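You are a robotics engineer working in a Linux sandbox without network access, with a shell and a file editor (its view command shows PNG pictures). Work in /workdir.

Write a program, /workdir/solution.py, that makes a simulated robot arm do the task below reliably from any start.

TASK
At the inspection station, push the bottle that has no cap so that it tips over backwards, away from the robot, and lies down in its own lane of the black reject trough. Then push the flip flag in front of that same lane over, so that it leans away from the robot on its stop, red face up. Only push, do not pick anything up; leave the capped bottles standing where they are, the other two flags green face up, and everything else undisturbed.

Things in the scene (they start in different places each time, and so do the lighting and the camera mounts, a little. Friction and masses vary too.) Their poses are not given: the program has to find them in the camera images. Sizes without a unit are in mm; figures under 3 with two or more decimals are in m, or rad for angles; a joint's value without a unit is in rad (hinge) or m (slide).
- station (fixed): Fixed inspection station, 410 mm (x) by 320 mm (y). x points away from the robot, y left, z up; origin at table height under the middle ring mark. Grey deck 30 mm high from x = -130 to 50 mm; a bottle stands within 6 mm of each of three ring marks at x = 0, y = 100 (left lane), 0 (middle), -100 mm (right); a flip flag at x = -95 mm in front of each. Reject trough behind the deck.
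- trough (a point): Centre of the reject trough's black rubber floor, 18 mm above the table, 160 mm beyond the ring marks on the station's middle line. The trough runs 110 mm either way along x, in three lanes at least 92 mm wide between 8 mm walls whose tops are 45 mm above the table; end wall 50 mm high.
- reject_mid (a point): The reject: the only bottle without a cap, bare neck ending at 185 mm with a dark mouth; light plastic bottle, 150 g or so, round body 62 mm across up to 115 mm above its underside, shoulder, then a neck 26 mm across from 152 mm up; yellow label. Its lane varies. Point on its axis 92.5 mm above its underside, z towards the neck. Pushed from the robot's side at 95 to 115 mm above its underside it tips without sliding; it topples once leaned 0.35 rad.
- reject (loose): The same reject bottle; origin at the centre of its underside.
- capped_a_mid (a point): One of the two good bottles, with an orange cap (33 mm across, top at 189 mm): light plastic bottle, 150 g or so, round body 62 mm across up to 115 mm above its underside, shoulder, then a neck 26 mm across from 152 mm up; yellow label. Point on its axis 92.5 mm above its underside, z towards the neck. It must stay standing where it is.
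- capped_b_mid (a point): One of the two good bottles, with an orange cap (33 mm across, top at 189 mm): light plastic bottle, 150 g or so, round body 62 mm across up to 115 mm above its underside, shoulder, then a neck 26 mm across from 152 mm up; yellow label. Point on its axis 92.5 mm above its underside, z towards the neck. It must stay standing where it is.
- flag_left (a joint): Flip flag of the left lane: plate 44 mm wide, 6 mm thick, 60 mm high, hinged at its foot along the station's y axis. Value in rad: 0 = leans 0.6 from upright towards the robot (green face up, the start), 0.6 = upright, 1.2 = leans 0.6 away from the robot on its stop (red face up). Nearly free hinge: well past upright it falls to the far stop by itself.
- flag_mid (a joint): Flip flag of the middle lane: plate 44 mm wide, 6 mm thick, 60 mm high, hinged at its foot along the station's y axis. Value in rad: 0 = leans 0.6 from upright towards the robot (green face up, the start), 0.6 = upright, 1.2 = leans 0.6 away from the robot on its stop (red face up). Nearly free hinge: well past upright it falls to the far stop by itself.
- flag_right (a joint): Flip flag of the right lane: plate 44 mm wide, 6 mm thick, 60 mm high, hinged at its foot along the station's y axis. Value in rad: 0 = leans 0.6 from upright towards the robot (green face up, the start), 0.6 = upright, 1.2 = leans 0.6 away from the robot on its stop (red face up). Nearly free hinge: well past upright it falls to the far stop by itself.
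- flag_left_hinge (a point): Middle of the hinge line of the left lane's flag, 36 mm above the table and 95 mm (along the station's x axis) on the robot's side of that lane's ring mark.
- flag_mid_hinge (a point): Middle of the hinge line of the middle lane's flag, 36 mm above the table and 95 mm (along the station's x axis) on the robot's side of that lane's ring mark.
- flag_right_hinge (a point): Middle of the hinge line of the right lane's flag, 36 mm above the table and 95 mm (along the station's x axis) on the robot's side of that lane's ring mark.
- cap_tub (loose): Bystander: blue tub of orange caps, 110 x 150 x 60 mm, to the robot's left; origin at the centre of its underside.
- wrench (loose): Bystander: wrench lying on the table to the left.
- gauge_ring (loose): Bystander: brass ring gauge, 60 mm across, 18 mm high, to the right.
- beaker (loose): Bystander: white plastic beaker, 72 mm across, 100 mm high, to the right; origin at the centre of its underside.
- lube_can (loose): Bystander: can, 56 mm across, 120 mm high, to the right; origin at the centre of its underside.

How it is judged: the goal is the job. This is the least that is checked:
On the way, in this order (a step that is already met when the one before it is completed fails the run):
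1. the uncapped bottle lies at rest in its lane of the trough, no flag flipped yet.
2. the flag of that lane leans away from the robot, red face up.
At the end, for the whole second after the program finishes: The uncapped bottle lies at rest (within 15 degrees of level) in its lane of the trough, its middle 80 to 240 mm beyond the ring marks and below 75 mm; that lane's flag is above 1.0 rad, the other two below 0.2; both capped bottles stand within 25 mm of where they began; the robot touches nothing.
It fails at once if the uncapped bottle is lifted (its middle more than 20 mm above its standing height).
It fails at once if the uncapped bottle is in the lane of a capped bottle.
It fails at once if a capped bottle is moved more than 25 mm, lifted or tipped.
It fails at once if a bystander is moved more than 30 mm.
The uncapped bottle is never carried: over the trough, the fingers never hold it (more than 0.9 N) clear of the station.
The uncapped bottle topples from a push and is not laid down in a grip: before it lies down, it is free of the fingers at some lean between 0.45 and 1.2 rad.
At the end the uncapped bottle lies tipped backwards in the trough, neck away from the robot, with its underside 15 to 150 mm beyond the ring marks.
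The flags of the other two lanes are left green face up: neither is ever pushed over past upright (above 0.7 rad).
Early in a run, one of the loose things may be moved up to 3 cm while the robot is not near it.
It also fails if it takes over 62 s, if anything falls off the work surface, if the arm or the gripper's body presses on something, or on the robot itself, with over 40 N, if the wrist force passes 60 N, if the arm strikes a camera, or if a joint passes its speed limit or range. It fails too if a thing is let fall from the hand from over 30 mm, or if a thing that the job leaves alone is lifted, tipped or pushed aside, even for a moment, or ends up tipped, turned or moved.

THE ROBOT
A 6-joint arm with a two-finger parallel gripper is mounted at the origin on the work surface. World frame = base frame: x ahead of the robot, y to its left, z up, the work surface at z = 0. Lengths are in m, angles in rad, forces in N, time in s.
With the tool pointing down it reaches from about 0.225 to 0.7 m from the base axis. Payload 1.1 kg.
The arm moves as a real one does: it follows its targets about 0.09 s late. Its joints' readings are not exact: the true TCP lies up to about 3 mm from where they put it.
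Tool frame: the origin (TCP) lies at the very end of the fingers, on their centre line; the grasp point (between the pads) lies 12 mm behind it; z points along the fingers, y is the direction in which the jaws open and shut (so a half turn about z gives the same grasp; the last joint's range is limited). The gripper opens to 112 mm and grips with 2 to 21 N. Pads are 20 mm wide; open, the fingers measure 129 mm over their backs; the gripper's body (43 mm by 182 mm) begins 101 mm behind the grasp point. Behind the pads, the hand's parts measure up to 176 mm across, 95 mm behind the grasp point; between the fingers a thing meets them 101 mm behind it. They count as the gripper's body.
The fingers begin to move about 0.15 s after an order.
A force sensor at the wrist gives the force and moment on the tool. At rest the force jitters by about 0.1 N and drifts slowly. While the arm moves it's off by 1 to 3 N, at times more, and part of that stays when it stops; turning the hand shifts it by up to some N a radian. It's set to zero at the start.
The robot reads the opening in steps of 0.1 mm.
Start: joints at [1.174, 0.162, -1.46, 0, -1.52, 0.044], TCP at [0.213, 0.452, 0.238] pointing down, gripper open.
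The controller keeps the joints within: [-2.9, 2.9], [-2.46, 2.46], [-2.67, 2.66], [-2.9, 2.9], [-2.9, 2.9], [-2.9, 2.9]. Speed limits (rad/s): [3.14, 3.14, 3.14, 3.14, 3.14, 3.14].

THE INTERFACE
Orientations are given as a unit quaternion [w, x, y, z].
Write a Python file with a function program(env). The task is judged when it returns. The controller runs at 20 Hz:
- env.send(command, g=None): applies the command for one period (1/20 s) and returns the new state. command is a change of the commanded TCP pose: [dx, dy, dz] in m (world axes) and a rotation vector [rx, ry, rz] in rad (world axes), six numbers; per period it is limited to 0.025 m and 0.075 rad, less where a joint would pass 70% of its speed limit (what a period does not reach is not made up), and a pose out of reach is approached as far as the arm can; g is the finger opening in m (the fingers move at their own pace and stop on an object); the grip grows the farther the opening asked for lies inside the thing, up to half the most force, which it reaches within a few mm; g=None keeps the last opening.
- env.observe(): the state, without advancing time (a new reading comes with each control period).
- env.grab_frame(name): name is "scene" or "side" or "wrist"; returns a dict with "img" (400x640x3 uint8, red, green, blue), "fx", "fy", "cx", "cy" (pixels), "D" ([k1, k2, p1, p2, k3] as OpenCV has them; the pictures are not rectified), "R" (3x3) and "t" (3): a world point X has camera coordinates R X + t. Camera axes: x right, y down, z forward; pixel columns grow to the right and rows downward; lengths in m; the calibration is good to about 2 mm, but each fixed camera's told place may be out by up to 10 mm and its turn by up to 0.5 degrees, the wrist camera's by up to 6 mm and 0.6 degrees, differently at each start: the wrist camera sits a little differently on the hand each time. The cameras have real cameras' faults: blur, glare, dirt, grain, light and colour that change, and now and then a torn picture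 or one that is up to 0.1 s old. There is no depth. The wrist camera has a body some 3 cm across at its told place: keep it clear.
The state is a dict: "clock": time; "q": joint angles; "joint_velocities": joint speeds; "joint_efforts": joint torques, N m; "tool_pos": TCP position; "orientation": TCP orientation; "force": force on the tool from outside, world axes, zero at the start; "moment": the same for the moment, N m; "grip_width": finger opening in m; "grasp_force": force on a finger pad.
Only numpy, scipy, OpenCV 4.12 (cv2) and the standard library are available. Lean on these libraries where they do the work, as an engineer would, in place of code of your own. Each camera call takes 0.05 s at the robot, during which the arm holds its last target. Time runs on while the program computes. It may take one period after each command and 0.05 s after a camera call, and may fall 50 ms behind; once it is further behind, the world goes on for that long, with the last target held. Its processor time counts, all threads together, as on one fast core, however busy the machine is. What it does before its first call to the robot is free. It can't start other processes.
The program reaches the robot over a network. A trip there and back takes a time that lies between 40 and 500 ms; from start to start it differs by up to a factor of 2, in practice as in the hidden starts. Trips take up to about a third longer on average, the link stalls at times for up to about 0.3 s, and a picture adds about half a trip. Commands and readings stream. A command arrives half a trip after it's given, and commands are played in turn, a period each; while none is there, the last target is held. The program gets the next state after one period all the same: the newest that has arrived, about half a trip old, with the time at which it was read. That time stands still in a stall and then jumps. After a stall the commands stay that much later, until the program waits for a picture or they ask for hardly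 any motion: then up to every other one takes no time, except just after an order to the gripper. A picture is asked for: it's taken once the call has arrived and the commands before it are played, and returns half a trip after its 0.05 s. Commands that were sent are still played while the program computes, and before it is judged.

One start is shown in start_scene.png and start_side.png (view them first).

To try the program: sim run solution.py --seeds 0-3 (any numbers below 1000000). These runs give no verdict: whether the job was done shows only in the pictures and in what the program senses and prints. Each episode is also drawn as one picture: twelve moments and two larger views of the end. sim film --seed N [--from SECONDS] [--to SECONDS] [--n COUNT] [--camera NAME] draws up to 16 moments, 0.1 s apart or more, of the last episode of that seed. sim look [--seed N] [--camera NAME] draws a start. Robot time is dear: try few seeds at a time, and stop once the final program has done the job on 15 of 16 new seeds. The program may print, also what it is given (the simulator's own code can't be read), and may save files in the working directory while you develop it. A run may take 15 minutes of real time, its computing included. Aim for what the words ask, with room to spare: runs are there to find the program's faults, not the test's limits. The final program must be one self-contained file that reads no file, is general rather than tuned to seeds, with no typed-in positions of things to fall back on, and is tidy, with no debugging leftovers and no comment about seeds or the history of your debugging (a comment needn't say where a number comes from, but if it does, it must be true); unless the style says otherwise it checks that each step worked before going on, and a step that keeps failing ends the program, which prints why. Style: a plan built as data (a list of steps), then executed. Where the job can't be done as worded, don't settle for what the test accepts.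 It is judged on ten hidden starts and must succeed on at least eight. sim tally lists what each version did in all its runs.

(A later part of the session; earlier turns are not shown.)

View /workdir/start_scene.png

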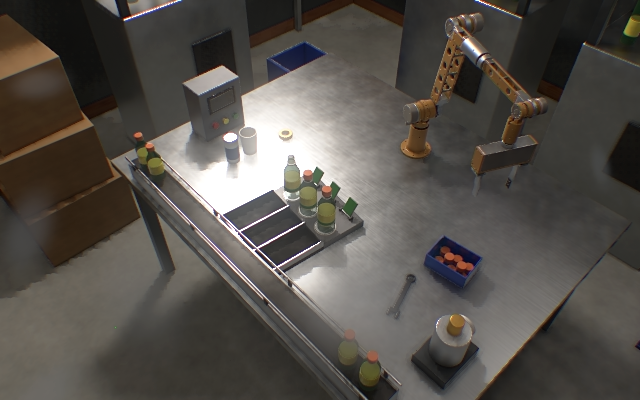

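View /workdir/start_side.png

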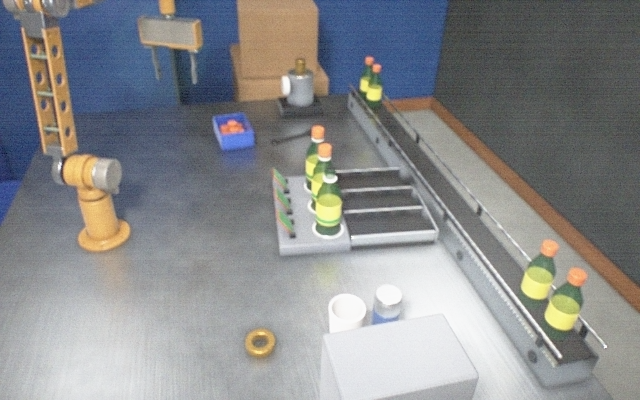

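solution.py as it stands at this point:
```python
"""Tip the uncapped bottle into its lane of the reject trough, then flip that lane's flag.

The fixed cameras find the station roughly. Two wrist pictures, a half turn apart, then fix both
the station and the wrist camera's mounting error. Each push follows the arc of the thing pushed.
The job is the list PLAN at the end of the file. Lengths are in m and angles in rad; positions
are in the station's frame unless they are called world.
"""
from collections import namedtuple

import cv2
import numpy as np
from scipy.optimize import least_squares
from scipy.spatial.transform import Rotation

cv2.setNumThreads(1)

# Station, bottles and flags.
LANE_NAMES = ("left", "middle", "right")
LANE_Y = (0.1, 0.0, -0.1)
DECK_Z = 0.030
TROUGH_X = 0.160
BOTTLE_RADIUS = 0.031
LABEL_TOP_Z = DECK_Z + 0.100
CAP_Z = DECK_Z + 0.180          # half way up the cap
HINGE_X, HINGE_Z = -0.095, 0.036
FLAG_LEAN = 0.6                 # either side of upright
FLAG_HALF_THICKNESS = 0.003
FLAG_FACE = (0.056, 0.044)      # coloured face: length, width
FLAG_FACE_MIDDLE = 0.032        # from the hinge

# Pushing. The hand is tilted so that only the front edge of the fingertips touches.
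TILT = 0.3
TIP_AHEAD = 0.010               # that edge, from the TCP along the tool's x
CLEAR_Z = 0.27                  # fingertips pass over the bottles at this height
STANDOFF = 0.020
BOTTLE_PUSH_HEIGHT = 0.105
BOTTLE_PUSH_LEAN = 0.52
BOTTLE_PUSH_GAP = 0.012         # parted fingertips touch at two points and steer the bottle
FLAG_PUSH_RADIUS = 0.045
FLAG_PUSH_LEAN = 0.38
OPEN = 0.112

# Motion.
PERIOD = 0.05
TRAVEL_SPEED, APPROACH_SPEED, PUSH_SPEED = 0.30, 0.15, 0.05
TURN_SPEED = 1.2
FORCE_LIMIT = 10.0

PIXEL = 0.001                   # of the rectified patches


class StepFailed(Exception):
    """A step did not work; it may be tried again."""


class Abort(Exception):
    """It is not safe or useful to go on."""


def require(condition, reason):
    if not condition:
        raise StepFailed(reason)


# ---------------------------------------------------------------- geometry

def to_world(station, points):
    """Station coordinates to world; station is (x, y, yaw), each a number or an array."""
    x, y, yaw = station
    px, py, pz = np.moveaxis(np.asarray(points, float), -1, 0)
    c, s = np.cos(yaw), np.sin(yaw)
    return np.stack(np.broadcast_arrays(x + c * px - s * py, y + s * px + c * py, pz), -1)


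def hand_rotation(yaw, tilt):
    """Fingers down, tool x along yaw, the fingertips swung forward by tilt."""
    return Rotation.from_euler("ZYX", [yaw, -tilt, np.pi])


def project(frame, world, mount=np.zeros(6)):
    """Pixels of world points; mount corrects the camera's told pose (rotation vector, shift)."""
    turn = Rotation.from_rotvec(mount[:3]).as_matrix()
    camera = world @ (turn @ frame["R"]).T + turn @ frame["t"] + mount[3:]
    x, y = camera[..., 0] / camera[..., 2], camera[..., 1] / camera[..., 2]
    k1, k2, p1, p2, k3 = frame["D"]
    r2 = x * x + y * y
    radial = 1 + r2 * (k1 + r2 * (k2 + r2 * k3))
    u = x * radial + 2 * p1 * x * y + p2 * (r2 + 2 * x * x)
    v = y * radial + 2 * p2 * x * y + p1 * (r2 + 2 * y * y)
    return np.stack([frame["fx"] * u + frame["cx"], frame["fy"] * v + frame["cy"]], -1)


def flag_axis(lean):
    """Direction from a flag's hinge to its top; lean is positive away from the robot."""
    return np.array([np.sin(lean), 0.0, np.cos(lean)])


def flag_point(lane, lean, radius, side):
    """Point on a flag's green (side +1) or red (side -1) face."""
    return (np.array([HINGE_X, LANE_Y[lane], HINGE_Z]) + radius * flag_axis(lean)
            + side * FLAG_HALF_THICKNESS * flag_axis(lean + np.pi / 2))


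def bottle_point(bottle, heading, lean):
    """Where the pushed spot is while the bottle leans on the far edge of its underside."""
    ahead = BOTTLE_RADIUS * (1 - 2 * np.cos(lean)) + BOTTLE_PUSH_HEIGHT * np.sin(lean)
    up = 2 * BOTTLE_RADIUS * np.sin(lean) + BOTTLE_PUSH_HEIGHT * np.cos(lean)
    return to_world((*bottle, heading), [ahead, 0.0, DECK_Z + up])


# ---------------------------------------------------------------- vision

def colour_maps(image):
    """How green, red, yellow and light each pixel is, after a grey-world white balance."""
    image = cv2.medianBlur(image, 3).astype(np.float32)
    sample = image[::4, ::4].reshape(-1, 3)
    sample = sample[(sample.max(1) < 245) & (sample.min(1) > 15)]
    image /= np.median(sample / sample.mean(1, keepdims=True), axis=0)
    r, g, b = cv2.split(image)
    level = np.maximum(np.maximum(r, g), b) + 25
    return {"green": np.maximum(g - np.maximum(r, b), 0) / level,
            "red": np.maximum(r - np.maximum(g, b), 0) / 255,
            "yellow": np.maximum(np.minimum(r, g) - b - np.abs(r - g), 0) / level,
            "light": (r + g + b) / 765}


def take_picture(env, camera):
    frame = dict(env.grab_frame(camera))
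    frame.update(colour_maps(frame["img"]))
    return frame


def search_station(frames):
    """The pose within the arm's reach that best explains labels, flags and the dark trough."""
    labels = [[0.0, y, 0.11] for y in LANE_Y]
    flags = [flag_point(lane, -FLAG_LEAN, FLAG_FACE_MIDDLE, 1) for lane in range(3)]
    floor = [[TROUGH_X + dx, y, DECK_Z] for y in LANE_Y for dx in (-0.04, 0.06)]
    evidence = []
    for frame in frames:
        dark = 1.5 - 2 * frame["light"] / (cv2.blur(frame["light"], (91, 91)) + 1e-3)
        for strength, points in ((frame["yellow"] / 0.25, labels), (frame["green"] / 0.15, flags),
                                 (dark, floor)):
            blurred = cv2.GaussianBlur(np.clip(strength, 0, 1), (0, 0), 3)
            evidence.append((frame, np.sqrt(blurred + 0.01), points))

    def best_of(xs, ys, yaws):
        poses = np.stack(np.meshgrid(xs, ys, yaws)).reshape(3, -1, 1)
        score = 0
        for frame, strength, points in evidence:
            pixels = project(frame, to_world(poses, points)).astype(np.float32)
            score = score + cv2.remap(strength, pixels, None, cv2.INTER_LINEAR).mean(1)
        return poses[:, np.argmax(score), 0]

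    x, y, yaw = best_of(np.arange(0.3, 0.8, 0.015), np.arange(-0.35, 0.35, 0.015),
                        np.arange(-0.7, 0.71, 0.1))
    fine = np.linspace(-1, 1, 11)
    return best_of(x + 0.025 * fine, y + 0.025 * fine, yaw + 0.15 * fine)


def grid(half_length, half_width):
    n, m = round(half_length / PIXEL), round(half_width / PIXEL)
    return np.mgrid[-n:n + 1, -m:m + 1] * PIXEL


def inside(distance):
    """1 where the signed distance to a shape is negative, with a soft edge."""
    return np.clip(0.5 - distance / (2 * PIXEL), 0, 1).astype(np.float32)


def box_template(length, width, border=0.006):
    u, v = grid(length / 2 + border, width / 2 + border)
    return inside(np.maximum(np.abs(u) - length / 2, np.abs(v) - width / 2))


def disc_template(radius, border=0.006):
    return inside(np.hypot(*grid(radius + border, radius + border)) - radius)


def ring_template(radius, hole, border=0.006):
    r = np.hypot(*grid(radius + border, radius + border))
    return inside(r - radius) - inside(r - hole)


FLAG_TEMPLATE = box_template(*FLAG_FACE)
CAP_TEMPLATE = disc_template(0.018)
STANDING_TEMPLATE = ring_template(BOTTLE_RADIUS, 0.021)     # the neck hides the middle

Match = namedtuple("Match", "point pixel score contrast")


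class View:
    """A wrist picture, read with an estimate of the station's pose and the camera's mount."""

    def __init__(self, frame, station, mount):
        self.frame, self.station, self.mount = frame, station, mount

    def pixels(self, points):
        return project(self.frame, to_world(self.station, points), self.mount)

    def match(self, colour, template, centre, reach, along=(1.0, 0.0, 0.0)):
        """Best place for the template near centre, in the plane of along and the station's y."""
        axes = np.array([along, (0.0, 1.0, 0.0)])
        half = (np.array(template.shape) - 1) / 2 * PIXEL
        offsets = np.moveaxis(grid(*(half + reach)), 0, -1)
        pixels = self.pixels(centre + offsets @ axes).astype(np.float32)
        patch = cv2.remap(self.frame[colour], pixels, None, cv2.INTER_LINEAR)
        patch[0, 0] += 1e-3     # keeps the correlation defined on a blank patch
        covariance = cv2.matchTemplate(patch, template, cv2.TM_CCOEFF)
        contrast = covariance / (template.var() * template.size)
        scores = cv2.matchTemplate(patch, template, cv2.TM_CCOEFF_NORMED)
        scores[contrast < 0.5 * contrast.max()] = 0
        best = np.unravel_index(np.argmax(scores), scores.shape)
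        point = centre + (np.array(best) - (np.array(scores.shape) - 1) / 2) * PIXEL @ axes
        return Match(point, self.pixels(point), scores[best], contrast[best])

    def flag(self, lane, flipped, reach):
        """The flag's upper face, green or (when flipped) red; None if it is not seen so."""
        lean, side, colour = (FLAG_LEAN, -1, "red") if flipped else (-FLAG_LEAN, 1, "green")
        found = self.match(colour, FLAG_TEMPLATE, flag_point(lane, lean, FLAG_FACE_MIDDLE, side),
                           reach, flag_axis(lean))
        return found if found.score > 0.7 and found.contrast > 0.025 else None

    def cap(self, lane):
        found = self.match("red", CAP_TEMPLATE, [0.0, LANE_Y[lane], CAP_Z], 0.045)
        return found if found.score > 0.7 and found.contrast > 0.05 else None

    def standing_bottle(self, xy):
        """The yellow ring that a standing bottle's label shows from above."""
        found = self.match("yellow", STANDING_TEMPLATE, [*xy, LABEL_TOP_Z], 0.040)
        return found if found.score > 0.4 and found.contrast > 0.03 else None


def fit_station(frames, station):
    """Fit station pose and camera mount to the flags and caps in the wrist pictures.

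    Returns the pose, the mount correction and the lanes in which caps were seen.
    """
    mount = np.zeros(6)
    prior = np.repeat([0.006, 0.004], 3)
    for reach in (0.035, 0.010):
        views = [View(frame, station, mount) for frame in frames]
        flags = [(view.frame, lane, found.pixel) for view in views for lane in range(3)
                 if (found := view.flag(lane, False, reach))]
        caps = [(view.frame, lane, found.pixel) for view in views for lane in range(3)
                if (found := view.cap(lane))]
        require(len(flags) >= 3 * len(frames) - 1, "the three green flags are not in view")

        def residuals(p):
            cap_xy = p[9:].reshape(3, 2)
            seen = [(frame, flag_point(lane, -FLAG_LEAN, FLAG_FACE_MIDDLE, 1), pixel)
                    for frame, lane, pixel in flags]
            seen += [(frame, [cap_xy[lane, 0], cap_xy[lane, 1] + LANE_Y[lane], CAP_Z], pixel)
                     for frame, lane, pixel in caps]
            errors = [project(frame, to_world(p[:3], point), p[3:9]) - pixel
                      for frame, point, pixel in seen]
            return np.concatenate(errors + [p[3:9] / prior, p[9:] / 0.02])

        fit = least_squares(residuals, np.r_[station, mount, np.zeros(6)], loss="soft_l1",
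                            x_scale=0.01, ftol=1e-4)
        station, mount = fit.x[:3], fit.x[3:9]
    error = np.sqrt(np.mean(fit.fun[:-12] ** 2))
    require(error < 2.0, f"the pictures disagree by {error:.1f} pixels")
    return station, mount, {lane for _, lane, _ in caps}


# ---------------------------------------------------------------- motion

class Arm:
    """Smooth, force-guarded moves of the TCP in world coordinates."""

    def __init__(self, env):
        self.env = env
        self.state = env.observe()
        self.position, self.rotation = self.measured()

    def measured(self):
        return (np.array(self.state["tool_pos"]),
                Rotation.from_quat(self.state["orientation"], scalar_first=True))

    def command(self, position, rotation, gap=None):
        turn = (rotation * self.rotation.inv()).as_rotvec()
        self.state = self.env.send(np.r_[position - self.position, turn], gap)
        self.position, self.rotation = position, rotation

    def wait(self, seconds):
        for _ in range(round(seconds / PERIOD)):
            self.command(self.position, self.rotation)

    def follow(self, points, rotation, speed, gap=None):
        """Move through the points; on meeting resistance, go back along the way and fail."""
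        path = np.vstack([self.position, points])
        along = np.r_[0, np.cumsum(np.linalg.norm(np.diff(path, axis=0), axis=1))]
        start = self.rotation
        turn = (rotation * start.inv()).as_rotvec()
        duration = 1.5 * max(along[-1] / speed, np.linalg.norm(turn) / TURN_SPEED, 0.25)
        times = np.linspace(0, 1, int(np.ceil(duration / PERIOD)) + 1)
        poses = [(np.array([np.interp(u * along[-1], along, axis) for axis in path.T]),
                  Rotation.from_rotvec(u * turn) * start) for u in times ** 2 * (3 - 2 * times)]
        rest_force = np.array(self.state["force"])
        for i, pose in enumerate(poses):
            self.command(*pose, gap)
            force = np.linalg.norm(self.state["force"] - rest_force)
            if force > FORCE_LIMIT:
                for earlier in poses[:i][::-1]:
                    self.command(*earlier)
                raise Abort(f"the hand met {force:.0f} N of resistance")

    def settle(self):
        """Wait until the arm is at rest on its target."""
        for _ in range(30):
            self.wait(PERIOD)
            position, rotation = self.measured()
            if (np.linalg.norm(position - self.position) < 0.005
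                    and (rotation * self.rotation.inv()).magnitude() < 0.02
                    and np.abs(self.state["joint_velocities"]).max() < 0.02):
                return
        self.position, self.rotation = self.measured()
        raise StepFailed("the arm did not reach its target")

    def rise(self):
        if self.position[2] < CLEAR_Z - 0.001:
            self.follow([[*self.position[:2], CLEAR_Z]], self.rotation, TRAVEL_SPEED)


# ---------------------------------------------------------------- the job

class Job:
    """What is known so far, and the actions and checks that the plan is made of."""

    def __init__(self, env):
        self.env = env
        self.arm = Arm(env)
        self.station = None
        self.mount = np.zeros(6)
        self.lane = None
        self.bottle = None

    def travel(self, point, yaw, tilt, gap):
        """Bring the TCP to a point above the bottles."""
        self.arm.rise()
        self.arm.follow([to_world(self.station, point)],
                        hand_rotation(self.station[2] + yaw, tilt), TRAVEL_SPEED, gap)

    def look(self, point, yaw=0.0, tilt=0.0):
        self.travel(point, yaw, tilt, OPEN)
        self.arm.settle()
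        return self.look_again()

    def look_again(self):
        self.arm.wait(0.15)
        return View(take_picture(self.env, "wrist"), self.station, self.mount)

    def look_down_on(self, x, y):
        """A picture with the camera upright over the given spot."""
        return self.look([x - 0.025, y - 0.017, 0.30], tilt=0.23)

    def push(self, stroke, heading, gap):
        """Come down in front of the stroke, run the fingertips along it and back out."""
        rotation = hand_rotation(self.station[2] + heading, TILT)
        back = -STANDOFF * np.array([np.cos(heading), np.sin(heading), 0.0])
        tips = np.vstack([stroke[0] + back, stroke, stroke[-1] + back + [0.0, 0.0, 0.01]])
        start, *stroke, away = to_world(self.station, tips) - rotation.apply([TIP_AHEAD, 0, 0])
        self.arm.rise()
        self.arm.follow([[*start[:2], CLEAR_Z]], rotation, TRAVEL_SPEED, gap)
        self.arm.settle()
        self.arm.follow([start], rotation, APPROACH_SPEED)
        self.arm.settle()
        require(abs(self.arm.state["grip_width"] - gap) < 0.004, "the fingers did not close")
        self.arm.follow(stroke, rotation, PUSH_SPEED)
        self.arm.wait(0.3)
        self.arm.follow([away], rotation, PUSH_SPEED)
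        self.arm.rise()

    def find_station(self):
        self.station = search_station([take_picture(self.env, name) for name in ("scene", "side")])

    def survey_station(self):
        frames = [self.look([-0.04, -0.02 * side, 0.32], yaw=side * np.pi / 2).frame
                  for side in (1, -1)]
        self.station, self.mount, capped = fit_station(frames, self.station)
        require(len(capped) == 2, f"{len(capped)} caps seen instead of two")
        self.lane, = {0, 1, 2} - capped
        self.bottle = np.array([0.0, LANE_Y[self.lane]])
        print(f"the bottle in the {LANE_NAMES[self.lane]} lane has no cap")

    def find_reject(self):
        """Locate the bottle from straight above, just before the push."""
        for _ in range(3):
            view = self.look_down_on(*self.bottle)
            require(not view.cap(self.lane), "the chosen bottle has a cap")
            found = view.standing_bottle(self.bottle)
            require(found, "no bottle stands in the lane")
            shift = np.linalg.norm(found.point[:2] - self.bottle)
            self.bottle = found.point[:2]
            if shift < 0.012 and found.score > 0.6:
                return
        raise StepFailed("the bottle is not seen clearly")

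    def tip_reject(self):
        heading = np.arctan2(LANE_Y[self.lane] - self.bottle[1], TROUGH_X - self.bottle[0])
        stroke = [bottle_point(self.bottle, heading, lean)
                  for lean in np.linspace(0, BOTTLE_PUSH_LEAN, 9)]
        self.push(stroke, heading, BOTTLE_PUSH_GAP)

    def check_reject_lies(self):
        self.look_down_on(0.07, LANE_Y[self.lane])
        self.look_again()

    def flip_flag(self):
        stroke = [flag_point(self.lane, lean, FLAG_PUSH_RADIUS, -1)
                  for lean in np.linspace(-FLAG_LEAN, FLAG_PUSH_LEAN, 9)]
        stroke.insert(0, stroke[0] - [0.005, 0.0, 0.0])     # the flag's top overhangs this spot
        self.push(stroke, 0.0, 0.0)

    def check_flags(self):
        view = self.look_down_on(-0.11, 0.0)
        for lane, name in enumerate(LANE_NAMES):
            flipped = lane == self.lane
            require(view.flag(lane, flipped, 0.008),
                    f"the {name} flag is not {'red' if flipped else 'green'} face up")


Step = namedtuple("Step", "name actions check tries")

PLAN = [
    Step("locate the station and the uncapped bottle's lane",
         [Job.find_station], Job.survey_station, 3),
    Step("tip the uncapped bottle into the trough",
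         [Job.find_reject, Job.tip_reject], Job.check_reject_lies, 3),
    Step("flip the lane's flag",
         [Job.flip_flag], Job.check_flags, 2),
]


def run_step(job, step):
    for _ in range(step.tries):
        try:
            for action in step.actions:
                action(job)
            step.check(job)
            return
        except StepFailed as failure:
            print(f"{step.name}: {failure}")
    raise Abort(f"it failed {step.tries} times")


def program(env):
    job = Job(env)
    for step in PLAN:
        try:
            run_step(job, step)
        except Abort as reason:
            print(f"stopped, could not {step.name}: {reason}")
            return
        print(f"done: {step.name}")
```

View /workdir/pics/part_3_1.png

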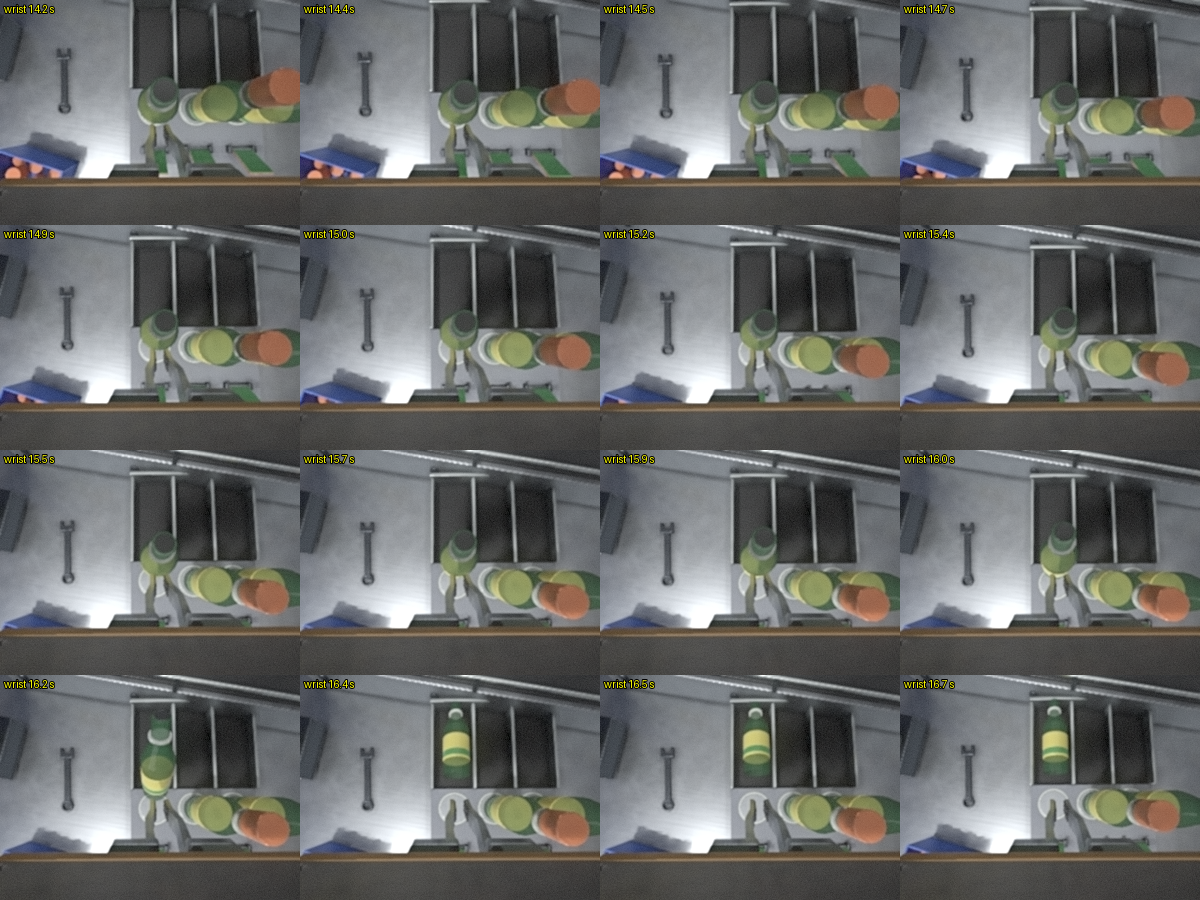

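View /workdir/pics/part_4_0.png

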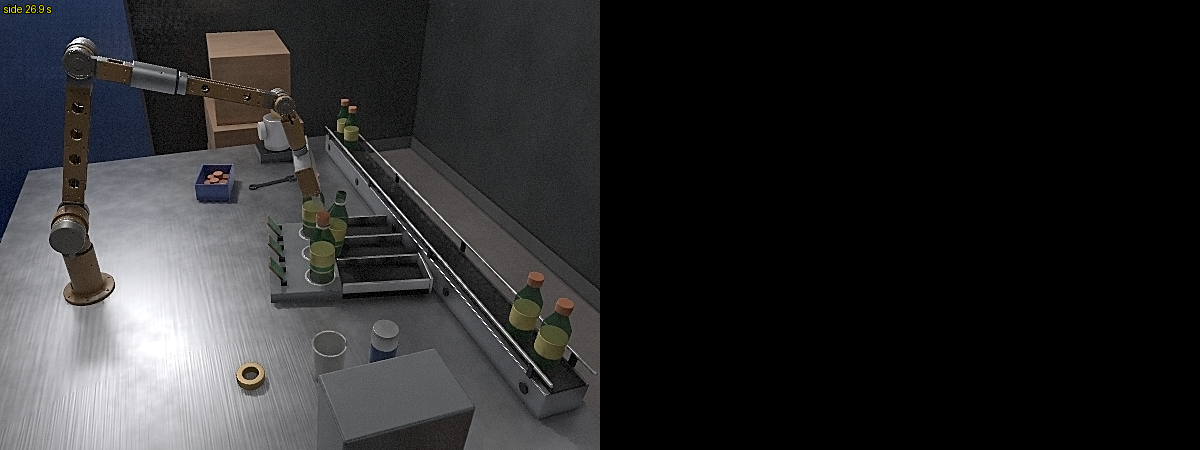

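```bash
cd /workdir; python3 - <<'E'
s=open('solution.py').read()
def rep(a,b):
    global s
    assert a in s,a
    s=s.replace(a,b)
rep('BOTTLE_RADIUS = 0.031\n','BOTTLE_RADIUS, NECK_RADIUS = 0.031, 0.013\n')
rep('BOTTLE_PUSH_HEIGHT = 0.105\n','BOTTLE_PUSH_HEIGHT = 0.172      # on the neck: the higher the push, the less the base can slide\n')
rep('BOTTLE_PUSH_GAP = 0.012 ','BOTTLE_PUSH_GAP = 0.010 ')
rep('''    ahead = BOTTLE_RADIUS * (1 - 2 * np.cos(lean)) + BOTTLE_PUSH_HEIGHT * np.sin(lean)
    up = 2 * BOTTLE_RADIUS * np.sin(lean) + BOTTLE_PUSH_HEIGHT * np.cos(lean)
''','''    behind_edge = BOTTLE_RADIUS + NECK_RADIUS
    ahead = BOTTLE_RADIUS - behind_edge * np.cos(lean) + BOTTLE_PUSH_HEIGHT * np.sin(lean)
    up = behind_edge * np.sin(lean) + BOTTLE_PUSH_HEIGHT * np.cos(lean)
''')
rep('''def hand_rotation(yaw, tilt):
    """Fingers down, tool x along yaw, the fingertips swung forward by tilt."""
    return Rotation.from_euler("ZYX", [yaw, -tilt, np.pi])
''','''def hand_rotation(angles):
    """Fingers down and tool x along yaw, then fingertips swung forward by tilt; (yaw, tilt)."""
    yaw, tilt = angles
    return Rotation.from_euler("ZYX", [yaw, -tilt, np.pi])
''')
rep('FORCE_LIMIT = 10.0\n','FORCE_LIMIT = 10.0              # N\nSTRAY_LIMIT = 0.020\n')
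a=s.index('class Arm:'); b=s.index('# ---------------------------------------------------------------- the job')
s=s[:a]+'''class Arm:
    """Smooth, guarded moves of the TCP in world coordinates.

    Yaw and tilt are interpolated as numbers, so that a turn never passes the last joint's limit.
    """

    def __init__(self, env):
        self.env = env
        self.state = env.observe()
        self.position = np.array(self.state["tool_pos"])
        yaw, pitch, _ = self.measured_rotation().as_euler("ZYX")
        self.angles = np.array([yaw, -pitch])

    def measured_rotation(self):
        return Rotation.from_quat(self.state["orientation"], scalar_first=True)

    def command(self, position, angles, gap=None):
        turn = (hand_rotation(angles) * hand_rotation(self.angles).inv()).as_rotvec()
        self.state = self.env.send(np.r_[position - self.position, turn], gap)
        self.position, self.angles = position, angles

    def wait(self, seconds):
        for _ in range(round(seconds / PERIOD)):
            self.command(self.position, self.angles)

    def follow(self, points, angles, speed, gap=None):
        """Move through the points; on resistance or straying, go back the same way and abort."""
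        path = np.vstack([self.position, points])
        along = np.r_[0, np.cumsum(np.linalg.norm(np.diff(path, axis=0), axis=1))]
        turn = np.subtract(angles, self.angles)
        duration = 1.5 * max(along[-1] / speed, np.linalg.norm(turn) / TURN_SPEED, 0.25)
        times = np.linspace(0, 1, int(np.ceil(duration / PERIOD)) + 1)
        progress = times ** 2 * (3 - 2 * times)
        positions = np.column_stack([np.interp(progress * along[-1], along, c) for c in path.T])
        poses = list(zip(positions, self.angles + np.outer(progress, turn)))
        known_path = np.vstack([self.recent, positions])
        rest_force = np.array(self.state["force"])
        for i, pose in enumerate(poses):
            self.command(*pose, gap)
            force = np.linalg.norm(self.state["force"] - rest_force)
            stray = np.linalg.norm(known_path - self.state["tool_pos"], axis=1).min()
            if force > FORCE_LIMIT or stray > STRAY_LIMIT:
                for earlier in poses[:i][::-1]:
                    self.command(*earlier)
                raise Abort(f"the hand met {force:.0f} N and is {stray * 1000:.0f} mm off its path")

    def settle(self):
        """Wait until the arm is at rest on its target."""
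        for _ in range(40):
            self.wait(PERIOD)
            turn = self.measured_rotation() * hand_rotation(self.angles).inv()
            if (np.linalg.norm(self.state["tool_pos"] - self.position) < 0.005
                    and turn.magnitude() < 0.02
                    and np.abs(self.state["joint_velocities"]).max() < 0.02):
                return
        raise Abort("the arm did not reach its target")

    def rise(self):
        if self.position[2] < CLEAR_Z - 0.001:
            self.follow([[*self.position[:2], CLEAR_Z]], self.angles, TRAVEL_SPEED)


'''+s[b:]
rep('''        self.angles = np.array([yaw, -pitch])
''','''        self.angles = np.array([yaw, -pitch])
        self.recent = deque([self.position], maxlen=40)     # targets the arm may still be on
''')
rep('''        self.position, self.angles = position, angles
''','''        self.position, self.angles = position, angles
        self.recent.append(position)
''')
rep('import namedtuple','import deque, namedtuple')
rep('''        self.arm.follow([to_world(self.station, point)],
                        hand_rotation(self.station[2] + yaw, tilt), TRAVEL_SPEED, gap)''','''        self.arm.follow([to_world(self.station, point)], (self.station[2] + yaw, tilt),
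                        TRAVEL_SPEED, gap)''')
a=s.index('    def push('); b=s.index('    def find_station')
t=s[a:b].replace('rotation = hand_rotation(self.station[2] + heading, TILT)','angles = (self.station[2] + heading, TILT)')
t=t.replace('        start, *stroke, away = to_world(self.station, tips) - rotation.apply([TIP_AHEAD, 0, 0])','        tip_offset = hand_rotation(angles).apply([TIP_AHEAD, 0.0, 0.0])\n        start, *stroke, away = to_world(self.station, tips) - tip_offset').replace(', rotation,',', angles,')
s=s[:a]+t+s[b:]
open('solution.py','w').write(s)
E
cat solution.py dev/tail.py > dev/logged.py; mkdir -p data/old; cp data/r_* data/old; sim run dev/logged.py --seeds 0-1
cat > dev/lie.py <<'E'
import sys,pickle,glob;sys.path.insert(0,'.')
from solution import *
rows=[]
for p in sorted(glob.glob('data/old/r_*'))+sorted(glob.glob('data/r_*')):
    L,F,b=pickle.load(open(p,'rb'));c,f,S,M,lane,t=L[-2]
    v=View(f,S,M);y,x=np.mgrid[.06:-.06:-.00025,-.05:.3:.00025]
    a=cv2.remap(f['img'],v.pixels(np.stack([x,y+LANE_Y[lane],0*x+.06],-1)).astype(np.float32),None,cv2.INTER_CUBIC)
    for k in range(0,300,50): cv2.line(a,((k+50)*4,0),((k+50)*4,30),(255,0,0),2)
    rows.append(a[30:-30] if 0 else a)
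cv2.imwrite('pics/m.png',np.vstack(rows[1:])[...,::-1])
E
python3 dev/lie.py
```

View /workdir/pics/m.png

```text
seed 0: ran (30.32 s, 0.22 s of it while the program computed)
  peaks (forces smoothed over 0.04 s; joint_speed as a share of its limit): {'wrist_N': 1.8, 'joint_speed': 0.4}
  printed:
    the bottle in the middle lane has no cap
    done: locate the station and the uncapped bottle's lane
        yellow (75, 75) [  1.   3. 130.] 0.89 0.27
    done: tip the uncapped bottle into the trough
        green (69, 57) [-110.  101.   63.] 0.94 0.22
        red (69, 57) [-78.   0.  66.] 0.95 0.47
        green (69, 57) [-111. -100.   64.] 0.96 0.27
    done: flip the lane's flag
    399646 [ 0.5991 -0.0488 -0.1842] [-0.0005 -0.0058 -0.0011  0.0031  0.004  -0.0006] [0.001 0.003] [0.1, 0.3, 4.4, 8.9, 11.6, 19.4, 19.6, 29.0]
seed 1: ran (29.37 s, 0.21 s of it while the program computed)
  peaks (forces smoothed over 0.04 s; joint_speed as a share of its limit): {'wrist_N': 1.38, 'joint_speed': 0.39}
  printed:
    the bottle in the left lane has no cap
    done: locate the station and the uncapped bottle's lane
        yellow (75, 75) [ -2. 100. 130.] 0.83 0.24
    done: tip the uncapped bottle into the trough
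        red (69, 57) [-79. 101.  64.] 0.95 0.38
        green (69, 57) [-111.    0.   64.] 0.96 0.27
        green (69, 57) [-110. -100.   63.] 0.96 0.29
    done: flip the lane's flag
    437870 [0.5921 0.1    0.1807] [ 0.0012 -0.0047 -0.0006 -0.0019  0.0041  0.0008] [-0.002  0.1  ] [0.1, 0.2, 3.9, 8.3, 10.9, 18.6, 18.9, 28.1]
seed 0 drawn, picture: /workdir/pics/film_8_0.png
seed 1 drawn, picture: /workdir/pics/film_8_1.png
2 run
```

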